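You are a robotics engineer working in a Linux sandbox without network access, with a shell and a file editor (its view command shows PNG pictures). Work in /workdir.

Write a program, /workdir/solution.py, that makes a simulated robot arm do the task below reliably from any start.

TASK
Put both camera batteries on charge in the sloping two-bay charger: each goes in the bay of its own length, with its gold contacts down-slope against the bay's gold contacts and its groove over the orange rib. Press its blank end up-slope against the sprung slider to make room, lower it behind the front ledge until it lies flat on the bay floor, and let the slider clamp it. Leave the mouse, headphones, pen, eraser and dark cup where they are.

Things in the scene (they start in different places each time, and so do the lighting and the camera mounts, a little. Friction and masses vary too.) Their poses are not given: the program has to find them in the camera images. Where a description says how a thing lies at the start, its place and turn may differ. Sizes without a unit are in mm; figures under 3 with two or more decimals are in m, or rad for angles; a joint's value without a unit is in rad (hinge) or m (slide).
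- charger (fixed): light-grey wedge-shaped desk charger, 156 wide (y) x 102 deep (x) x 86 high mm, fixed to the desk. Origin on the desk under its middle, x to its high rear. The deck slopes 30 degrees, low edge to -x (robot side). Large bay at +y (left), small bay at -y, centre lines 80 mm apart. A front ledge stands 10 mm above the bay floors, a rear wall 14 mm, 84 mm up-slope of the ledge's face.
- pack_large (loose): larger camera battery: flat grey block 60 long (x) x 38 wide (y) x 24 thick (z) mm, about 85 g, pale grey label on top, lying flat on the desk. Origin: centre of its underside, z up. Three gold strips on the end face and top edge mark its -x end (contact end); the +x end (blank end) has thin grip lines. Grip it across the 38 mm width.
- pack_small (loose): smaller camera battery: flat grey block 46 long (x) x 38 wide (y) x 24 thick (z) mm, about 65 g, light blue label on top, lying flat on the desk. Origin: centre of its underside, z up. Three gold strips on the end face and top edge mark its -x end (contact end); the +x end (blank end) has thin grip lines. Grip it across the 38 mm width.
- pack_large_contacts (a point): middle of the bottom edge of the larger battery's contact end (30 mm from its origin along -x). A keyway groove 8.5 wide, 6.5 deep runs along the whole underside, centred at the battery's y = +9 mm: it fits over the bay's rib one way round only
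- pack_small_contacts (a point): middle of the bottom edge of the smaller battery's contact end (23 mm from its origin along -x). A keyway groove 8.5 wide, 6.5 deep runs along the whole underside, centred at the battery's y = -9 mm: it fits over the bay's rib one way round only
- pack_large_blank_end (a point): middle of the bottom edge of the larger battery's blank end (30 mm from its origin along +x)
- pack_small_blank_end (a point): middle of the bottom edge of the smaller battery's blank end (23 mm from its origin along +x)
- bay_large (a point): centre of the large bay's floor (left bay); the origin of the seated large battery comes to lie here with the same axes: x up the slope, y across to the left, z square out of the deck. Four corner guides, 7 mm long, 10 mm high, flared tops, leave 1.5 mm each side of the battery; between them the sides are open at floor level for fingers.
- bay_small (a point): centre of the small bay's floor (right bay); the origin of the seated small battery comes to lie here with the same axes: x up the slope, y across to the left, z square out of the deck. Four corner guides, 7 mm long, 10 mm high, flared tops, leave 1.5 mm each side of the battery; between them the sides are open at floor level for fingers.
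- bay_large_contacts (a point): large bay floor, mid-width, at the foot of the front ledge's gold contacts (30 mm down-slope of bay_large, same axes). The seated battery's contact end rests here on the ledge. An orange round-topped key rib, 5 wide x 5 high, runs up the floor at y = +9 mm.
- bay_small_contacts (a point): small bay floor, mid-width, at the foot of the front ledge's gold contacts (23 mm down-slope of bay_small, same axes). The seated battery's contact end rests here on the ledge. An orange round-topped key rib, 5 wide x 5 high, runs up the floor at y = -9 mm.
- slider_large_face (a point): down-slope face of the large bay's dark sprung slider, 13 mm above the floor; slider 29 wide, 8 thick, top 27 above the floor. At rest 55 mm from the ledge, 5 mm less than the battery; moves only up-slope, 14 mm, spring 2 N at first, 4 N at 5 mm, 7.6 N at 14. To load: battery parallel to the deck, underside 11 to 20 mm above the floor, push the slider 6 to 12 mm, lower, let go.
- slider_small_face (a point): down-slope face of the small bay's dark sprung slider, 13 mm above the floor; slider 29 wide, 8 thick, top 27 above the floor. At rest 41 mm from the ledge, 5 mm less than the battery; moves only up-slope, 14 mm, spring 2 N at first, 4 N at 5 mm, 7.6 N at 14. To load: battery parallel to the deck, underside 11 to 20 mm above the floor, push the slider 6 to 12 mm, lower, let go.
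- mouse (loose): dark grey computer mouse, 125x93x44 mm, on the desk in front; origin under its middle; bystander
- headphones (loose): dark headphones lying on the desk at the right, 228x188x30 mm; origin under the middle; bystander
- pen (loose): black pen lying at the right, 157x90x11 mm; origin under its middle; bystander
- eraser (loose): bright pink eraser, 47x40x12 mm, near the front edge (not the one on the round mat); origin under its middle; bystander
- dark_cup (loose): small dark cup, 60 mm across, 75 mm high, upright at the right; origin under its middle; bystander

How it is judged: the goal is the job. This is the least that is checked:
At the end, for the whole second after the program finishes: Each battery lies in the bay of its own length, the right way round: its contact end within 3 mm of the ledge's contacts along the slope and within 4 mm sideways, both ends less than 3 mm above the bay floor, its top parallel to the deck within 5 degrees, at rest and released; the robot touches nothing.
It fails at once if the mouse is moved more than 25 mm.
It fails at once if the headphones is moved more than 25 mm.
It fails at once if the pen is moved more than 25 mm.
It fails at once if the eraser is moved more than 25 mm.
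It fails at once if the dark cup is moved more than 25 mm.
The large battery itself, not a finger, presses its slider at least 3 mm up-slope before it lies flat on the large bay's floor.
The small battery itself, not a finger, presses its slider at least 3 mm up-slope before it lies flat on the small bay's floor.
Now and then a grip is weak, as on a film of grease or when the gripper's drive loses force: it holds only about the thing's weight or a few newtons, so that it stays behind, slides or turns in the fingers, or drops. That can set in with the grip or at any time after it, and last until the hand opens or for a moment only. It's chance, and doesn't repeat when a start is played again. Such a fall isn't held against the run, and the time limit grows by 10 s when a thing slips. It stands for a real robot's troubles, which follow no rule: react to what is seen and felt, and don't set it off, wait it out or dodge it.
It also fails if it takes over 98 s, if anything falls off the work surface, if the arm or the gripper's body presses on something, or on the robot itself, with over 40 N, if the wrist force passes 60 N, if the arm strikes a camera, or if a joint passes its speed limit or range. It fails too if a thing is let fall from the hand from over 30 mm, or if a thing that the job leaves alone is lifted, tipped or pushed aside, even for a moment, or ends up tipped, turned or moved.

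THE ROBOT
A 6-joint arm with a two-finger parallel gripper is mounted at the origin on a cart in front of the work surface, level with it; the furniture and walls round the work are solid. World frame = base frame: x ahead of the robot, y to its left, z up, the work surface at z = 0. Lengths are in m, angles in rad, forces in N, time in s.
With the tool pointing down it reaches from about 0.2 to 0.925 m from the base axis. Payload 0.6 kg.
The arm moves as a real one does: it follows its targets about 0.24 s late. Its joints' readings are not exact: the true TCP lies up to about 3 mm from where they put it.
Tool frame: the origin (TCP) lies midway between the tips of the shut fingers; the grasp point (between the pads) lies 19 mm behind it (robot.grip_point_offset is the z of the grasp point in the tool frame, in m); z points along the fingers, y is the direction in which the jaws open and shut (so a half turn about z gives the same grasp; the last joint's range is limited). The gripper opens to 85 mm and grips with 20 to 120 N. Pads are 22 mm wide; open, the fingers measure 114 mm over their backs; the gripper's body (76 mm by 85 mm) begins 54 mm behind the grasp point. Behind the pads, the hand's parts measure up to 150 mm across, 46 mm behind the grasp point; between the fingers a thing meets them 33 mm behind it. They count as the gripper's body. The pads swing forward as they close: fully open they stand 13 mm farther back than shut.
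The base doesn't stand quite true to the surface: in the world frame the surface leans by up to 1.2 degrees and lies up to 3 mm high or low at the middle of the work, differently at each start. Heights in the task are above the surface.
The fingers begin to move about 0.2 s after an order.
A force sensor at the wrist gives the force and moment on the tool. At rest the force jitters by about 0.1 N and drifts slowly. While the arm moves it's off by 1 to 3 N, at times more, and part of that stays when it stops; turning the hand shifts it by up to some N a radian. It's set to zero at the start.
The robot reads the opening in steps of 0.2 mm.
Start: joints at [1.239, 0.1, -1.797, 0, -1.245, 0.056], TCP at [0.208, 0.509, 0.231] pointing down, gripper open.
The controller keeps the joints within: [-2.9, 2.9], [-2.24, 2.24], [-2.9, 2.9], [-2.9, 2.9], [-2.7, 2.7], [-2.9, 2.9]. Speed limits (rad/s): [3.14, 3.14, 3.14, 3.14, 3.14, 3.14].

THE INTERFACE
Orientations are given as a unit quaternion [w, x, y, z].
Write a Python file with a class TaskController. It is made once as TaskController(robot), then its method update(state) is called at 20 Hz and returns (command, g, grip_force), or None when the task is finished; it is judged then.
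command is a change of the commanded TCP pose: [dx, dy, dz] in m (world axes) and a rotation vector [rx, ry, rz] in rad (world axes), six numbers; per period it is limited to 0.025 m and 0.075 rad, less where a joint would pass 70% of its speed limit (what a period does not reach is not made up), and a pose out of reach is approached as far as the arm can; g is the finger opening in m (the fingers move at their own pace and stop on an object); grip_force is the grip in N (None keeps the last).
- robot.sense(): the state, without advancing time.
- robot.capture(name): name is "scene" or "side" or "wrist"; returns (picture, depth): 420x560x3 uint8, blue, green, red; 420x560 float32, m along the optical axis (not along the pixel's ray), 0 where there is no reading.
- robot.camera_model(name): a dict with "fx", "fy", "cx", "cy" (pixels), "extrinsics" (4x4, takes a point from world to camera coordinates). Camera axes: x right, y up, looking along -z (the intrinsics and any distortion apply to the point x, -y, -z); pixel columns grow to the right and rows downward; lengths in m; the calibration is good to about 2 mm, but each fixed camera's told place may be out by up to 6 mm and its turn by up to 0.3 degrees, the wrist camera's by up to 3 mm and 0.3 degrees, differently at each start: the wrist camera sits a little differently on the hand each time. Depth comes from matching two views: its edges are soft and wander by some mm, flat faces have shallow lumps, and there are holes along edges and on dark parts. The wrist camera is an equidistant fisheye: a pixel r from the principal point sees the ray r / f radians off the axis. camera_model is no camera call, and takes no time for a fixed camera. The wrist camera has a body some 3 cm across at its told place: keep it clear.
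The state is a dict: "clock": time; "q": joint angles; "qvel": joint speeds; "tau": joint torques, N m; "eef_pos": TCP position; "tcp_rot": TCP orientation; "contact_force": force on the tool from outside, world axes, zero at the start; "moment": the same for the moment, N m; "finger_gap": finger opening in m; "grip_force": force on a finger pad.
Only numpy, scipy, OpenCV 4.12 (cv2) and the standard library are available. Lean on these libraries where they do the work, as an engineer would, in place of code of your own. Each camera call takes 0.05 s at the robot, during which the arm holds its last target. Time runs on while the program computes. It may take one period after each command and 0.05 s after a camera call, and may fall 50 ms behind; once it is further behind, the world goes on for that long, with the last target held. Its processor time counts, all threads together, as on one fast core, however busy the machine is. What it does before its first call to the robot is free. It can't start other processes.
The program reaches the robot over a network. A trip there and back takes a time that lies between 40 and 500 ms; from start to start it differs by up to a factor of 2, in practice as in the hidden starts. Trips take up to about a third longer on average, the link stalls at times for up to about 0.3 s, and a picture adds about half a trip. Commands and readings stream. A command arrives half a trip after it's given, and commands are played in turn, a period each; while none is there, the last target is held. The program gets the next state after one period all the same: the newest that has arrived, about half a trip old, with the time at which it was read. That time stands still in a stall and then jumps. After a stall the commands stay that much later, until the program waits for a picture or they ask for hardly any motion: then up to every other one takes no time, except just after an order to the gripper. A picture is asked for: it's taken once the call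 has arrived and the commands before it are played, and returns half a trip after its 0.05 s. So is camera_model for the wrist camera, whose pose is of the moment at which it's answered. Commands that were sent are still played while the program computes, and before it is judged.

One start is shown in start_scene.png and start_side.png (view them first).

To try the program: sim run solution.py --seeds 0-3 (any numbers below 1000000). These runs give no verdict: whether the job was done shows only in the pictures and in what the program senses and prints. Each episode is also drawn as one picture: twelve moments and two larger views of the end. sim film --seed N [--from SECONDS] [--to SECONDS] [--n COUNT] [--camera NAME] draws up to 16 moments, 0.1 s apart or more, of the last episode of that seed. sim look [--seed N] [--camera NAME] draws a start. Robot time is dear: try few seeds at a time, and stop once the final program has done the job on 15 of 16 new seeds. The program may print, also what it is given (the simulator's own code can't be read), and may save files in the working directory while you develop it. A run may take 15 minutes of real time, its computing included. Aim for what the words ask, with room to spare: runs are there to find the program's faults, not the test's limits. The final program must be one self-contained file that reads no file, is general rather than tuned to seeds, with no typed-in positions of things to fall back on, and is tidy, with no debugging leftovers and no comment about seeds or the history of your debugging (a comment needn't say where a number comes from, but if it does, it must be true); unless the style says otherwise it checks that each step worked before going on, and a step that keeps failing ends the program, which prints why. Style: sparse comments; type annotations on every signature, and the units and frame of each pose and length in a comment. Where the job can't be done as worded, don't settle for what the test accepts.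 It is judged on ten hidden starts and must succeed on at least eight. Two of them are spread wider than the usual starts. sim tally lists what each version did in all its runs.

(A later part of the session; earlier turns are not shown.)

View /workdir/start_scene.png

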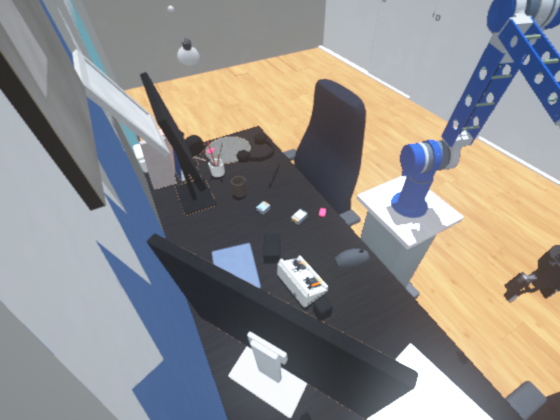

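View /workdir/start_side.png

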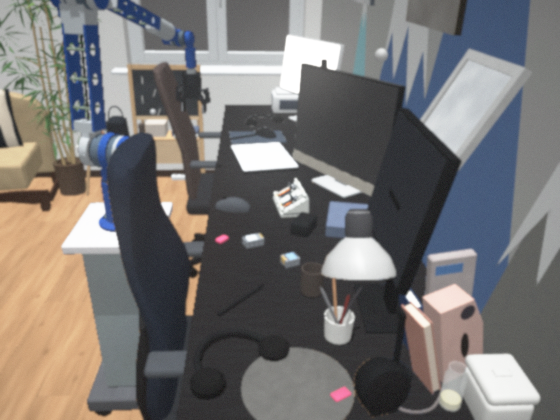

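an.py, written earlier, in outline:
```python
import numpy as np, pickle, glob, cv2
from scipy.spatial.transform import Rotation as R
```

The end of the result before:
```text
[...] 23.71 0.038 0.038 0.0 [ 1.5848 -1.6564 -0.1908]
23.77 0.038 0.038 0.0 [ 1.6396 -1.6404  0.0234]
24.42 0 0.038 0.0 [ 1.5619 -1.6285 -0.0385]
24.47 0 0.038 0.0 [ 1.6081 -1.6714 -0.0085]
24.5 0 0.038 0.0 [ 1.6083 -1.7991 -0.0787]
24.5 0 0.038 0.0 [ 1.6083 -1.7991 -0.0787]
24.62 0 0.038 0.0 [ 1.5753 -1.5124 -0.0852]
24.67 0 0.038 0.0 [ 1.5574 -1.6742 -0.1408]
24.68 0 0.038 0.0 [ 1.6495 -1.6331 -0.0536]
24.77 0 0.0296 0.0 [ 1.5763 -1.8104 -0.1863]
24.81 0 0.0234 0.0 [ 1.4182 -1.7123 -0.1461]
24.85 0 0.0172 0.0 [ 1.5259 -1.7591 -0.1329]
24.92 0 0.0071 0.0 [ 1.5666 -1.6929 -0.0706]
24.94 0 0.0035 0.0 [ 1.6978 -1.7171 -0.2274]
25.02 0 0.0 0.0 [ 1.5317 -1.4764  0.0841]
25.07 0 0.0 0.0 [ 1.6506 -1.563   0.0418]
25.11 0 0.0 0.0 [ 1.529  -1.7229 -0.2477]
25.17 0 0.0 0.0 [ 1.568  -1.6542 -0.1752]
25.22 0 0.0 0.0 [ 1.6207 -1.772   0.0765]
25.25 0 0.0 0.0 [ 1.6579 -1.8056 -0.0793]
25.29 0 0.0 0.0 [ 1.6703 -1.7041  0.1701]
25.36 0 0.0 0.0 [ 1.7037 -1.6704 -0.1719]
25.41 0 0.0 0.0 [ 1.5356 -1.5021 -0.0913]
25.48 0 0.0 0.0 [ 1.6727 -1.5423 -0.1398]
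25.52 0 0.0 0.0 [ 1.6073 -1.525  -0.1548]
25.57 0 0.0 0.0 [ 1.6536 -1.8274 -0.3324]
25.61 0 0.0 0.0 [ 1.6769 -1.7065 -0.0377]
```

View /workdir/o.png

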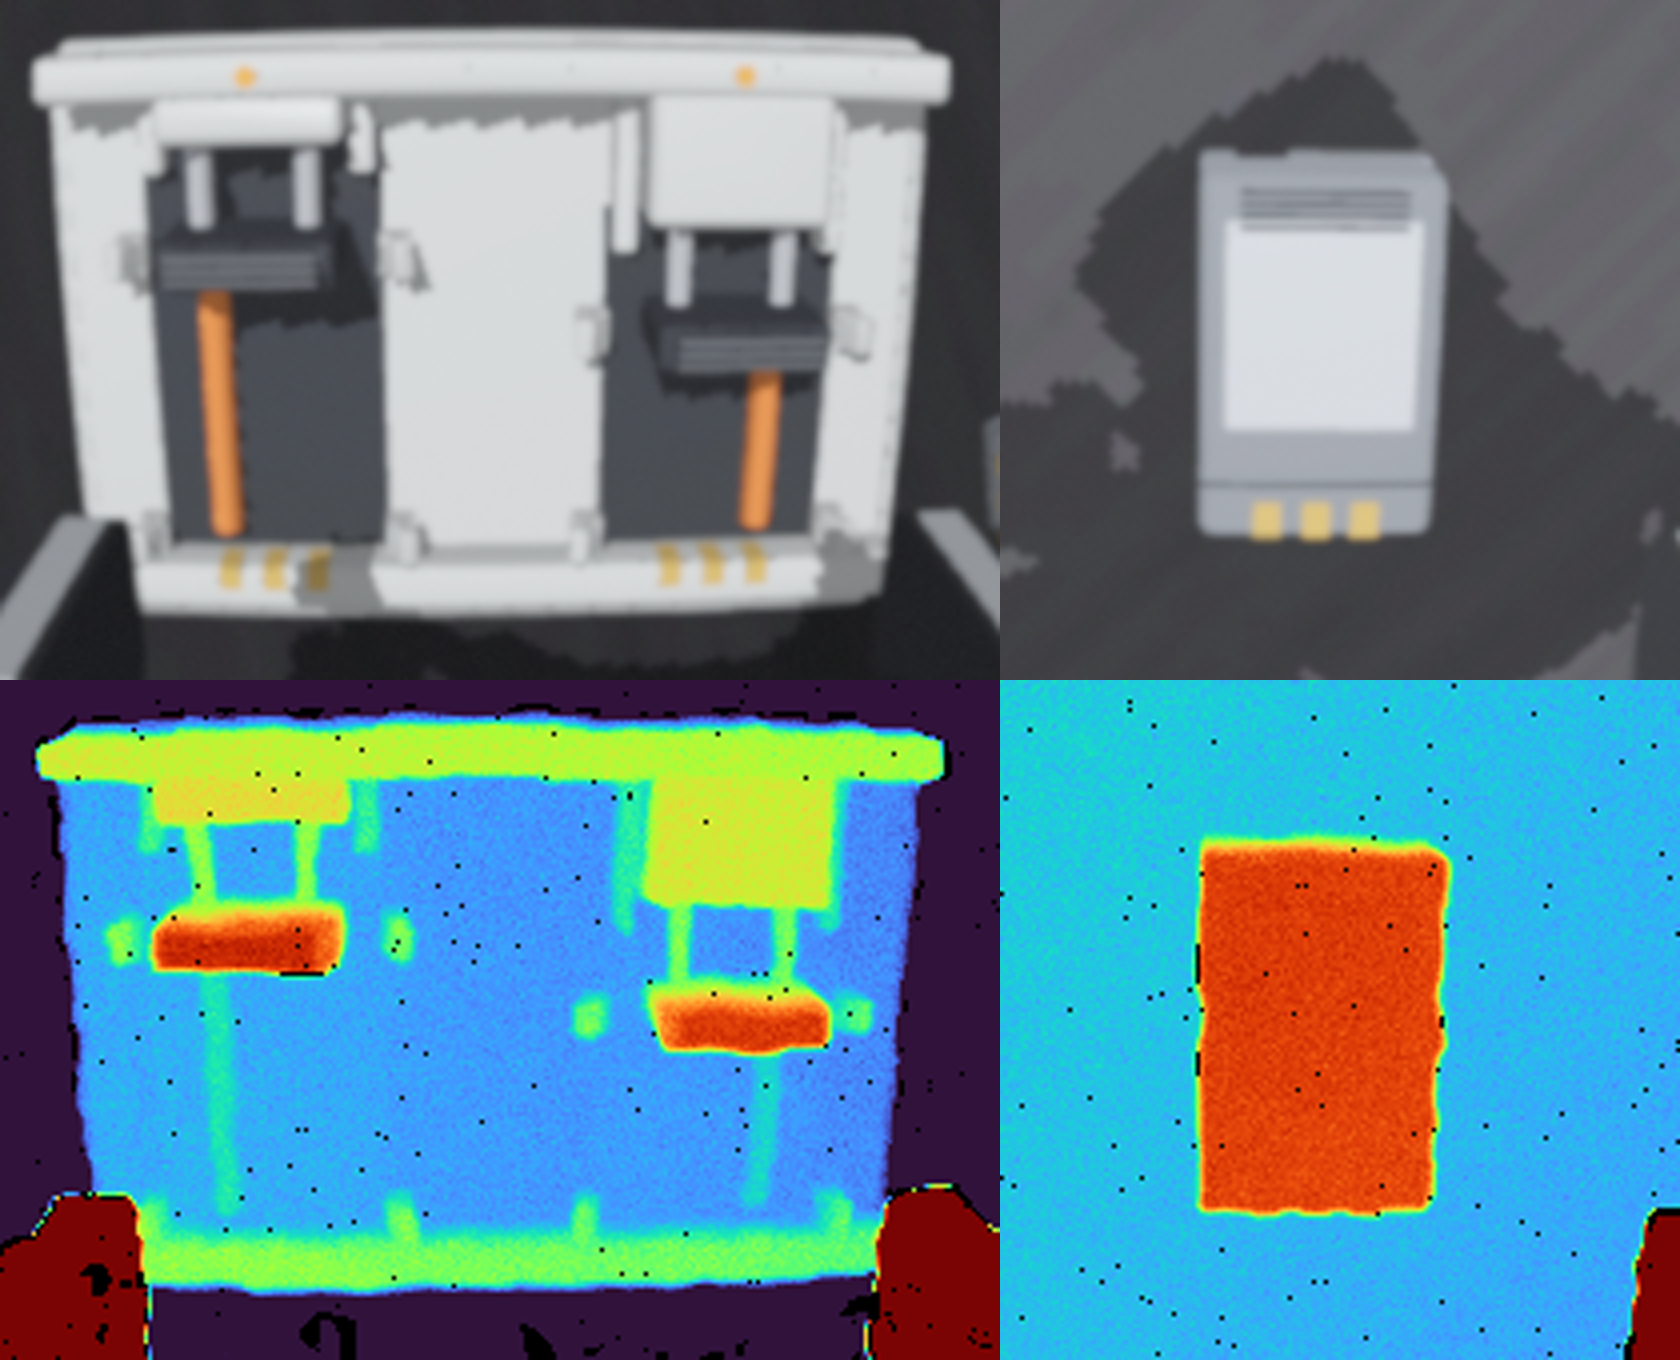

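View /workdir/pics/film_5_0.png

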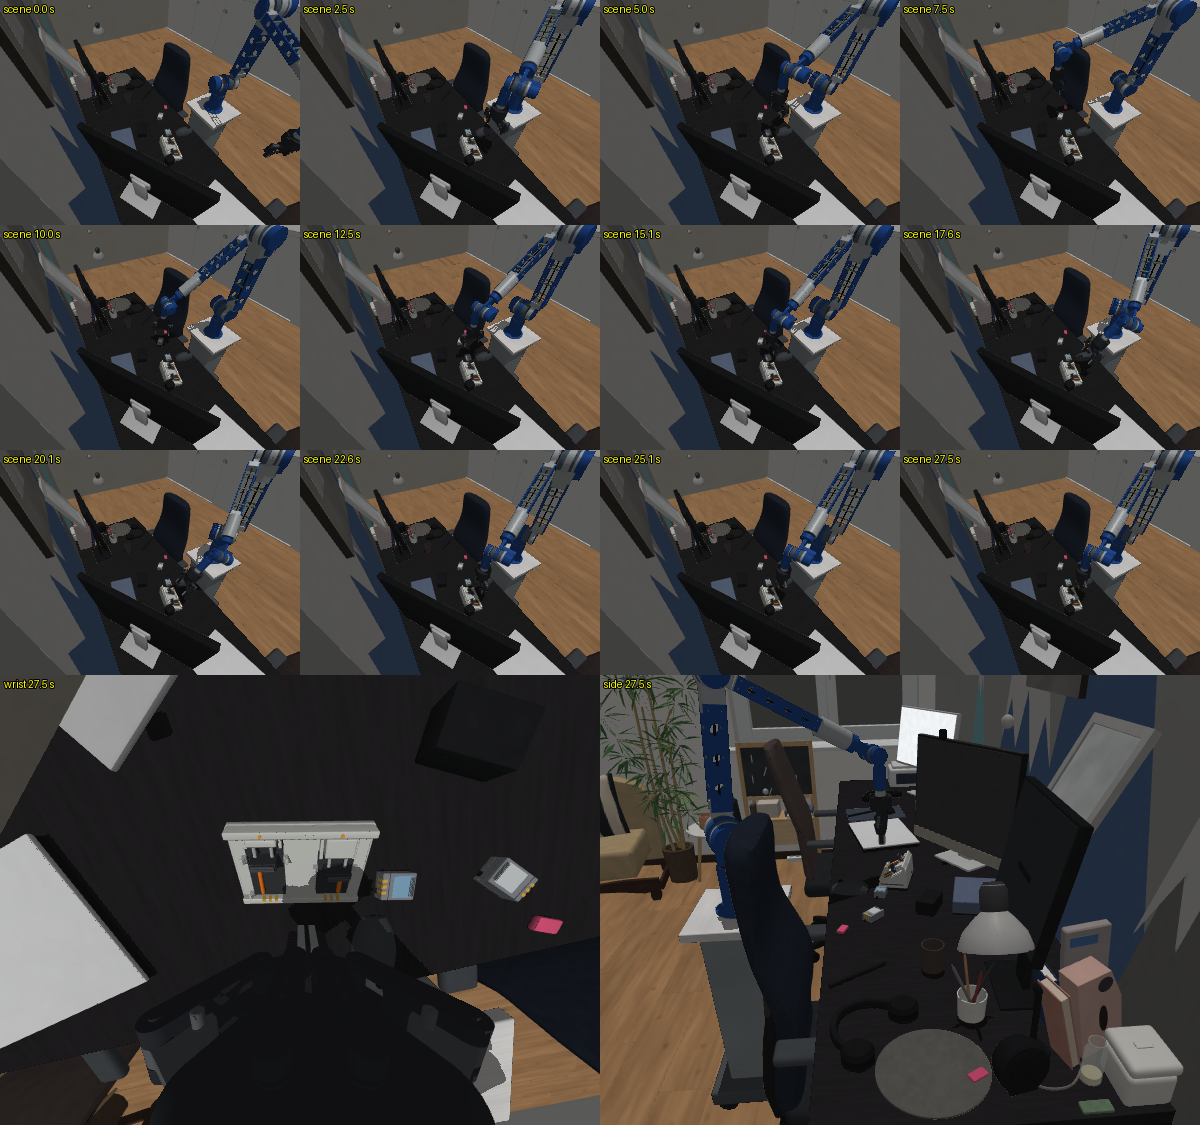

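```bash
cd /workdir; cat > an3.py <<'E'
from an import *
l,s=pickle.load(open('p1.pkl','rb'))
V=[]
for f in sorted(glob.glob('d_*.pkl')):
    d=pickle.load(open(f,'rb'));V.append((d['wrist'],d['wristm'],d['st']))
V+=[s[7],s[8],s[9]]
rows=[]
for (im,d),m,st in V:
    Rt=R.from_quat(st['tcp_rot'],scalar_first=True).as_matrix()
    P=(cloud(im,d,m,True)-st['eef_pos'])@Rt*1e3
    ok=(d>0)&(d<.17);Q=P[ok];C=im[ok]
    a=np.full((230,900,3),(0,60,0),np.uint8);b=np.full((230,420,3),(0,60,0),np.uint8)
    for p,c in zip(Q,C):
        c=np.clip(c*1.5,0,255).tolist()
        cv2.circle(a,(int(450+p[1]*5),int(30-p[2]*2.5)),1,c,-1)
        if abs(p[1])<st['finger_gap']*500+8: cv2.circle(b,(int(200+p[0]*5),int(40-p[2]*3.5)),1,c,-1)
    cv2.line(a,(450,0),(450,230),(0,0,255));cv2.line(a,(0,30),(900,30),(0,0,255));cv2.line(b,(200,0),(200,230),(0,0,255));cv2.line(b,(255,0),(255,230),(0,0,255));cv2.line(b,(0,40),(900,40),(0,0,255))
    rows.append(np.hstack([a,b,cv2.resize(im[245:340,110:440],(470,230))]))
cv2.imwrite('o.png',np.vstack(rows))
def z(im,x,y,w,h,k): return cv2.resize(im[y:y+h,x:x+w],None,fx=k,fy=k,interpolation=cv2.INTER_NEAREST)
o=[]
for (im,d),m,st in [V[0],V[1],V[4],V[6]]:
    Rt=R.from_quat(st['tcp_rot'],scalar_first=True).as_matrix()
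    P=(cloud(im,d,m,True)-st['eef_pos'])@Rt*1e3
    h=cv2.applyColorMap(np.uint8(np.clip((P[...,0]+15)/30*255,0,255)),cv2.COLORMAP_TURBO);h[d==0]=0
    o.append(np.hstack([z(im,125,245,300,80,3),z(h,125,245,300,80,3)]))
cv2.imwrite('w.png',np.vstack(o))
E
python3 an3.py
```

View /workdir/o.png

View /workdir/w.png

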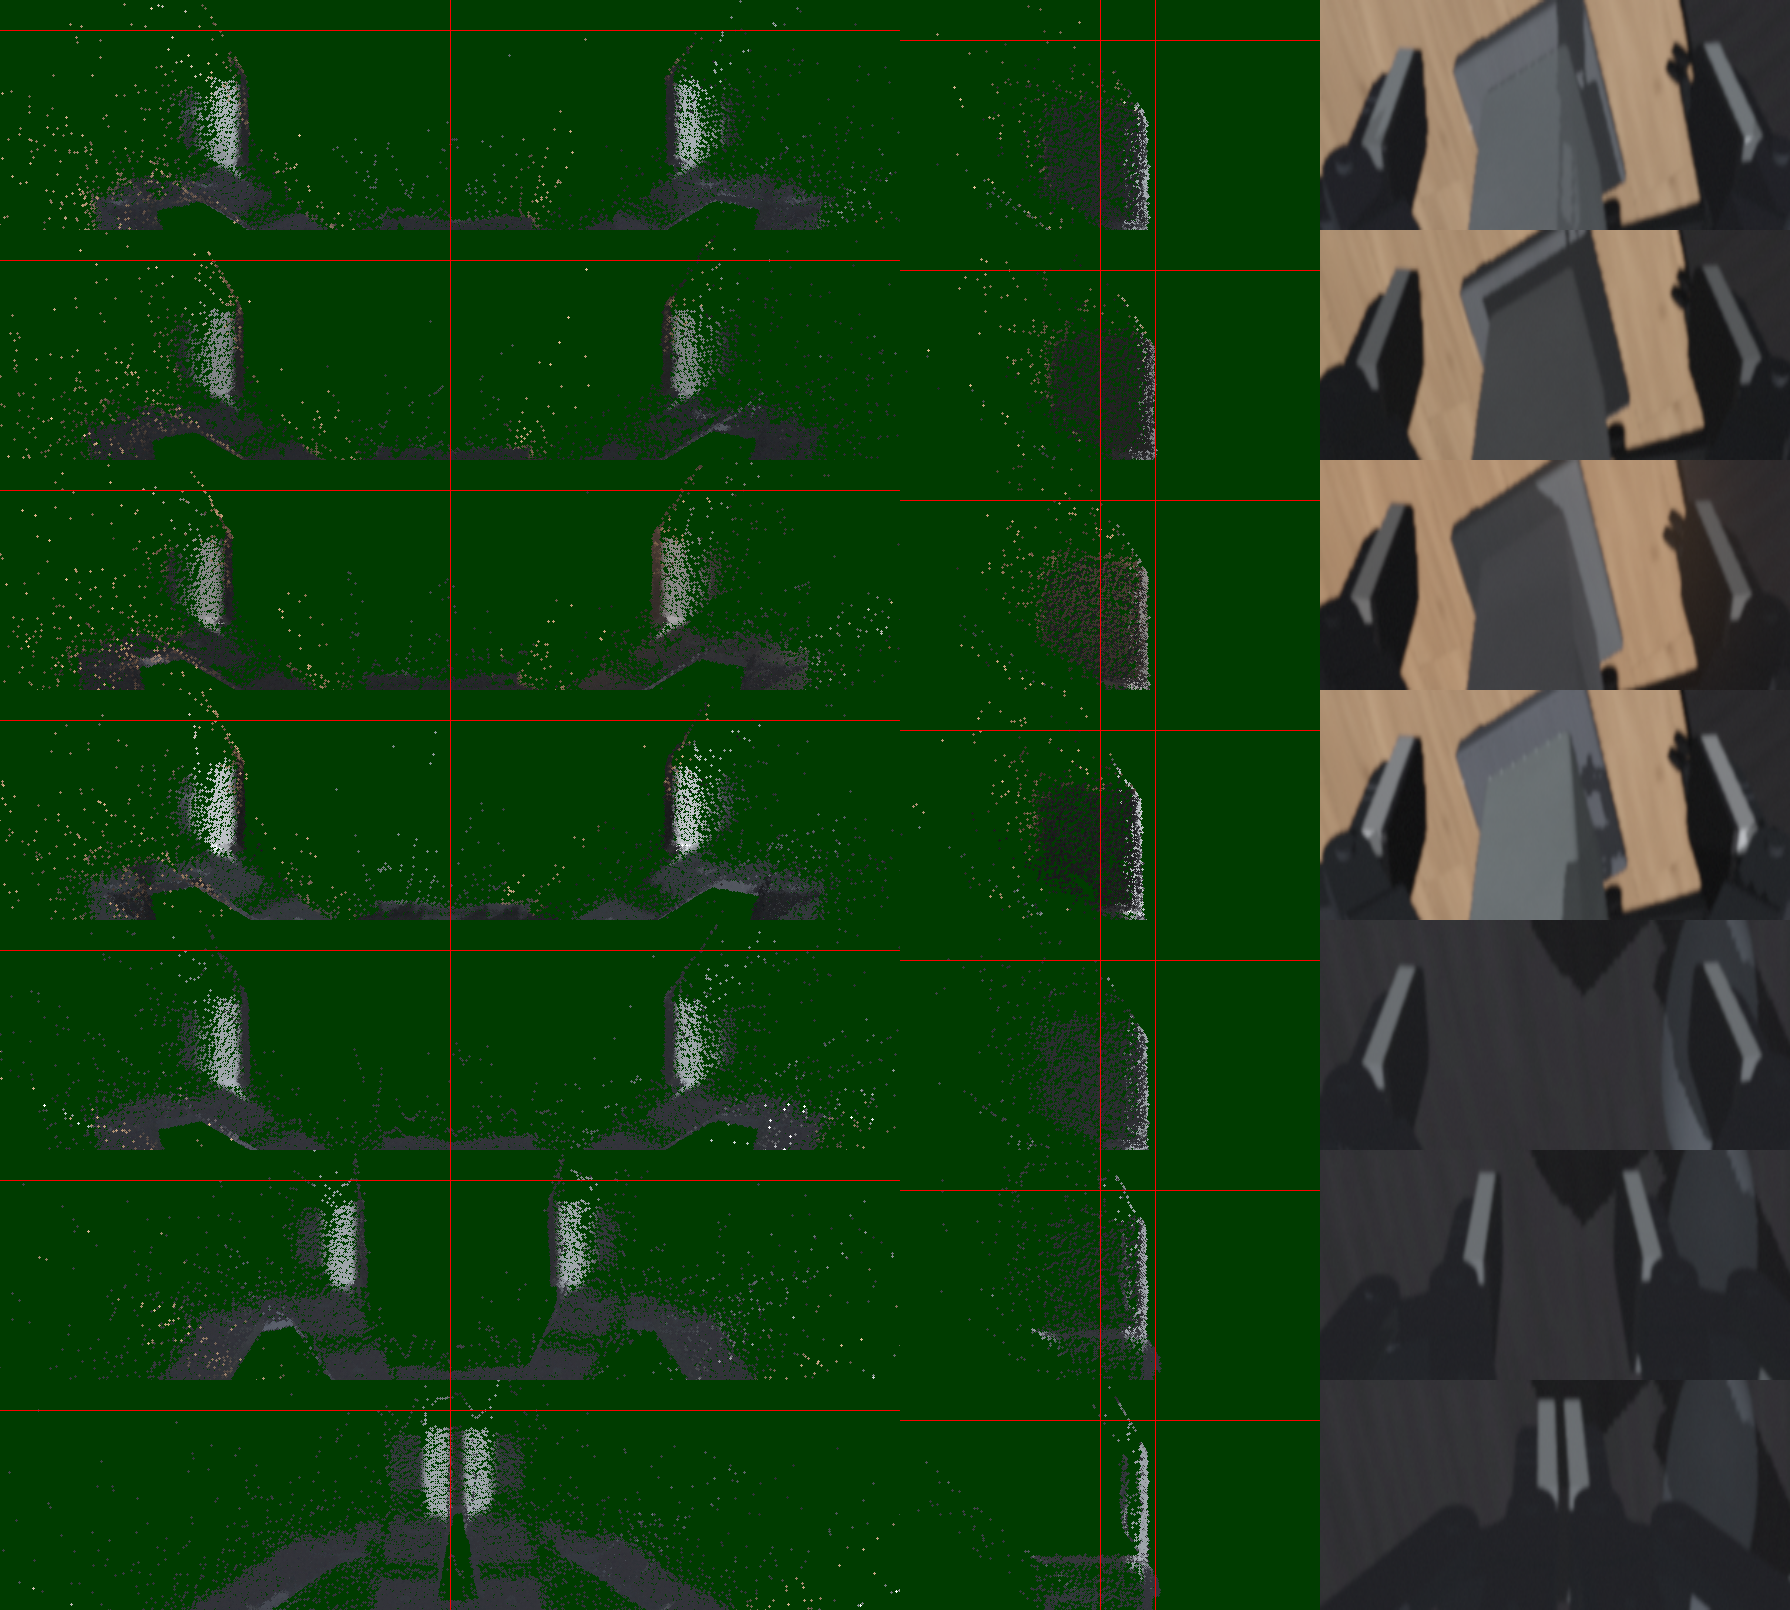

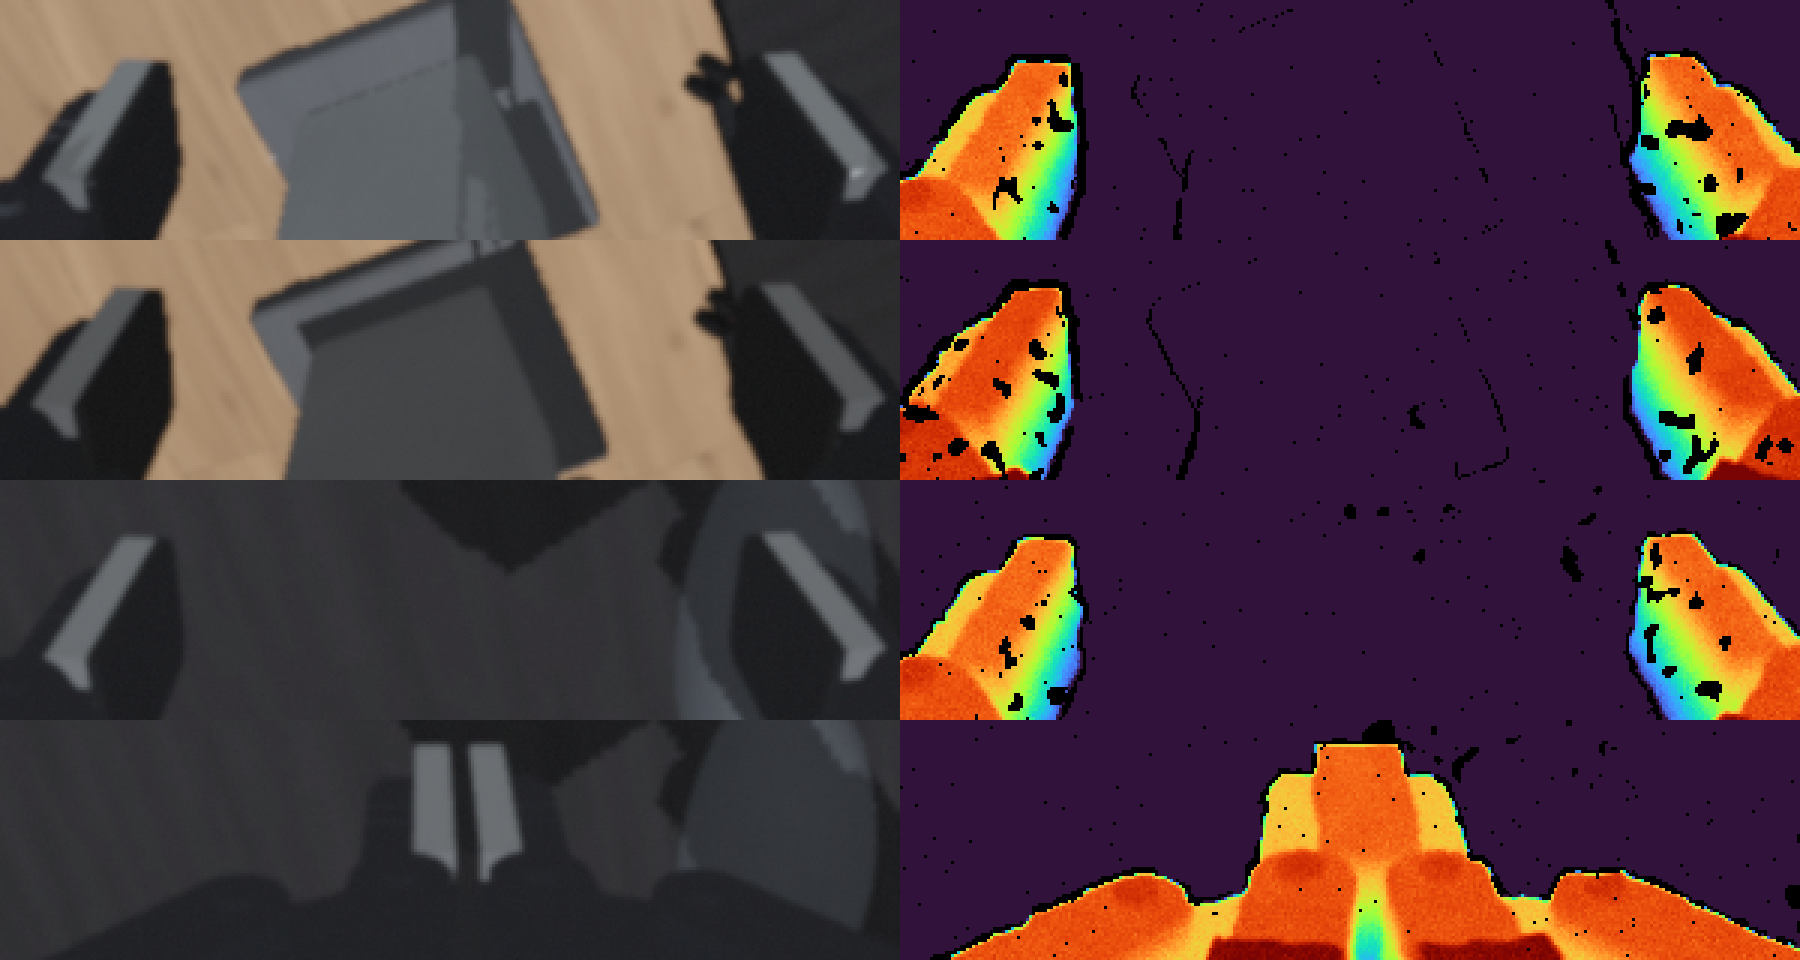

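```bash
cd /workdir; cat > an4.py <<'E'
from an import *
l,s=pickle.load(open('p1.pkl','rb'))
def plane(Q,n,c,tols=(.006,.003,.0015,.001,.001)):
    for t in tols:
        q=Q[abs((Q-c)@n)<t];c=q.mean(0);v=np.linalg.eigh(np.cov(q.T))[1][:,0];n=v*np.sign(v@n)
    return n,c
def proj(P,m):
    E=m['extrinsics'];c=P@E[:3,:3].T+E[:3,3];x,y,z=c[...,0],-c[...,1],-c[...,2];r=np.hypot(x,y);k=np.arctan2(r,z)/r
    return (m['cx']+m['fx']*k*x).astype('f4'),(m['cy']+m['fy']*k*y).astype('f4')
def rect(im,m,Rm,o,z,xr,yr,k=5):
    X,Y=np.meshgrid(np.arange(xr[1],xr[0],-1/k),np.arange(yr[1],yr[0],-1/k),indexing='ij')
    W=np.stack([X,Y,X*0+z],-1)/1e3@Rm.T+o
    return cv2.remap(im,*proj(W,m),cv2.INTER_CUBIC)
for i in (6,5,7,0):
    (im,d),m,st=s[i];P=cloud(im,d,m,True);f=im.astype(float)
    ch=(f[...,2]-f[...,0])/(f[...,2]+f[...,0]+20)
    near=(np.hypot(P[...,0]-.515,P[...,1]-.155)<.09)&(P[...,2]>.02)&(d>.16)
    rib=near&(ch>.3)&(f[...,1]<.75*f[...,2]);c=P[rib].mean(0);n=R.from_euler('ZY',[-.25,-.5236]).apply([0,0,1])
    n,c=plane(P[near&(np.linalg.norm(P-c,axis=-1)<.07)],n,c-.004*n)
    print(i,'n',n,np.degrees(np.arccos(n[2])),np.arctan2(-n[1],-n[0]))
    N,lab=cv2.connectedComponents(np.uint8(near&(ch>.1)))
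    y=np.cross(n,[1,-.25,.5]);y/=np.linalg.norm(y);Rm=np.c_[np.cross(y,n),y,n]
    B=[]
    for j in range(1,N):
        k=lab==j
        if k.sum()>4: B.append((np.average((P[k]-c)@Rm,0,ch[k]),k.sum(),f[k].mean(0)))
    B.sort(key=lambda b:-b[0][0]);a,b=B[0][0],B[1][0]
    if a[1]<b[1]:a,b=b,a
    y=Rm@((a-b)*[1,1,0]);y/=np.linalg.norm(y);o=c+Rm@((a+b)/2*[1,1,0]);R2=np.c_[np.cross(y,n),y,n];o=o-R2[:,0]*.088
    print(o,np.arctan2(-y[0],y[1]))
    for b in B: print('  ',((Rm@b[0]+c-o)@R2*1e3).round(2),b[1],b[2].round())
    if i==6:
        ims=[rect(im,m,R2,o,z,(-20,110),(-85,85)) for z in (0,10,14)]
        Q=(P[near]-o)@R2*1e3;h=np.zeros_like(ims[0])
        for q in Q[np.argsort(Q[:,2])]: cv2.circle(h,(int((85-q[1])*5),int((110-q[0])*5)),2,cv2.applyColorMap(np.uint8([[np.clip(q[2]*8+20,0,255)]]),20)[0,0].tolist(),-1)
        ims.append(h)
        for x in ims:
            for t in range(-20,110,10): cv2.line(x,(0,(110-t)*5),(850,(110-t)*5),(0,255,0) if t==0 else (0,120,0))
            for t in (-60,-40,-20,0,20,40,60): cv2.line(x,((85-t)*5,0),((85-t)*5,650),(0,120,0))
        cv2.imwrite('o.png',np.vstack([np.hstack(ims[:2]),np.hstack(ims[2:])]))
o=[]
for i,c,yaw in ((2,[.42,-.12,.032],.8),(3,[.455,.035,.033],-1.75),(4,[.455,.035,.033],-1.75),(1,[.42,-.12,.032],.8)):
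    (im,d),m,st=s[i];P=cloud(im,d,m,True);c=np.array(c)
    Q=P[(np.linalg.norm(P-c,axis=-1)<.045)&(abs(P[...,2]-c[2])<.006)];n,c=plane(Q,np.array([0,0,1.]),c)
    Q=Q[abs((Q-c)@n)<.002]
    (x,y),wh,a=cv2.minAreaRect(np.float32(Q[:,:2]*1e3));print(n,c,wh,a)
    a=np.radians(a);a+=np.round((yaw-a)/(np.pi/2))*np.pi/2;c[:2]=x/1e3,y/1e3
    x=rect(im,m,R.from_euler('z',a).as_matrix(),c,0,(-40,40),(-25,25),8)
    for t in range(-40,40,10): cv2.line(x,(0,(40-t)*8),(850,(40-t)*8),(0,120,0))
    for t in (-19,0,19): cv2.line(x,((25-t)*8,0),((25-t)*8,650),(0,120,0))
    o.append(x)
cv2.imwrite('w.png',np.hstack(o))
E
python3 an4.py
```

View /workdir/o.png

View /workdir/w.png

```text
6 n [-0.4807  0.1065  0.8704] 29.495499359841435 -0.217963552778409
[0.4865 0.1644 0.0361] -0.23965426147631802
   [88.   39.71 14.33] 22 [146. 197. 230.]
   [ 88.   -39.71  14.23] 24 [151. 196. 228.]
   [27.86 48.4   3.34] 599 [ 75. 117. 178.]
   [ 19.93 -48.31   3.42] 385 [ 76. 118. 179.]
   [ -0.11 -31.79   8.11] 51 [128. 176. 197.]
   [ -0.14 -47.76   8.36] 53 [128. 176. 196.]
   [-0.31 47.69  8.11] 49 [124. 174. 195.]
   [-0.31 39.69  8.16] 52 [126. 176. 197.]
   [ -0.36 -39.85   8.04] 48 [127. 177. 198.]
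   [-0.67 31.79  7.72] 55 [ 87. 124. 141.]
5 n [-0.4807  0.1051  0.8706] 29.474910781569182 -0.2153409769491704
[0.4857 0.1651 0.0363] -0.23656112222655298
   [ 88.   -39.81  14.26] 13 [158. 198. 227.]
   [88.   39.81 14.29] 12 [155. 198. 228.]
   [28.21 48.49  3.09] 432 [ 75. 115. 175.]
   [ 20.68 -48.36   3.59] 286 [ 74. 115. 174.]
   [ -0.28 -31.9    8.49] 30 [135. 179. 199.]
   [ -0.35 -39.84   7.75] 33 [131. 175. 194.]
   [-0.16 47.78  8.04] 34 [132. 175. 194.]
   [-0.3  39.87  8.33] 30 [135. 180. 199.]
   [-0.42 31.9   7.71] 33 [132. 177. 196.]
   [ -0.74 -47.87   7.02] 32 [133. 176. 195.]
7 n [-0.483   0.1003  0.8699] 29.555660124967545 -0.2046803451149463
[0.4872 0.1662 0.0381] -0.23860867566528787
   [88.   39.81 14.17] 23 [140. 190. 225.]
   [ 88.   -39.81  13.79] 24 [140. 190. 225.]
   [22.81 48.38  3.47] 359 [ 79. 121. 182.]
   [ 14.73 -48.05   3.91] 184 [ 50.  77. 122.]
   [-0.03 47.7   7.37] 49 [125. 174. 196.]
   [  0.2  -47.75   7.61] 54 [ 83. 118. 135.]
   [  0.13 -31.8    7.75] 58 [ 86. 119. 135.]
   [-0.08 39.64  7.55] 53 [ 94. 131. 149.]
   [  0.13 -39.82   7.55] 55 [ 84. 118. 135.]
   [-0.17 31.87  7.63] 53 [ 83. 118. 135.]
0 n [-0.4779  0.0986  0.8728] 29.210110466867302 -0.20353113524778477
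[0.4867 0.1674 0.0387] -0.23906875361463814
   [88.   39.65 14.89] 11 [145. 181. 209.]
   [ 88.   -39.65  14.67] 9 [149. 182. 208.]
   [23.97 48.39  3.85] 283 [ 78. 114. 169.]
   [ 15.91 -48.52   3.37] 181 [ 66.  97. 143.]
   [ 0.01 31.35  7.87] 23 [129. 168. 186.]
   [  0.08 -40.06   7.53] 25 [ 84. 109. 122.]
   [-0.33 39.41  7.67] 24 [131. 169. 187.]
   [ -0.12 -32.26   7.79] 24 [ 81. 109. 123.]
[-0.0013 -0.0169  0.9999] [ 0.4335 -0.1209  0.0312] (59.33416748046875, 37.17083740234375) 46.39078903198242
[ 0.0011 -0.0077  1.    ] [0.4647 0.0338 0.0333] (46.22761917114258, 37.16364288330078) 75.82817840576172
[ 0.0081 -0.0151  0.9999] [0.4633 0.0344 0.0331] (44.38039016723633, 37.436092376708984) 75.81035614013672
[-0.0023 -0.0212  0.9998] [ 0.4316 -0.1196  0.0326] (59.38710021972656, 36.83672332763672) 45.837955474853516
```

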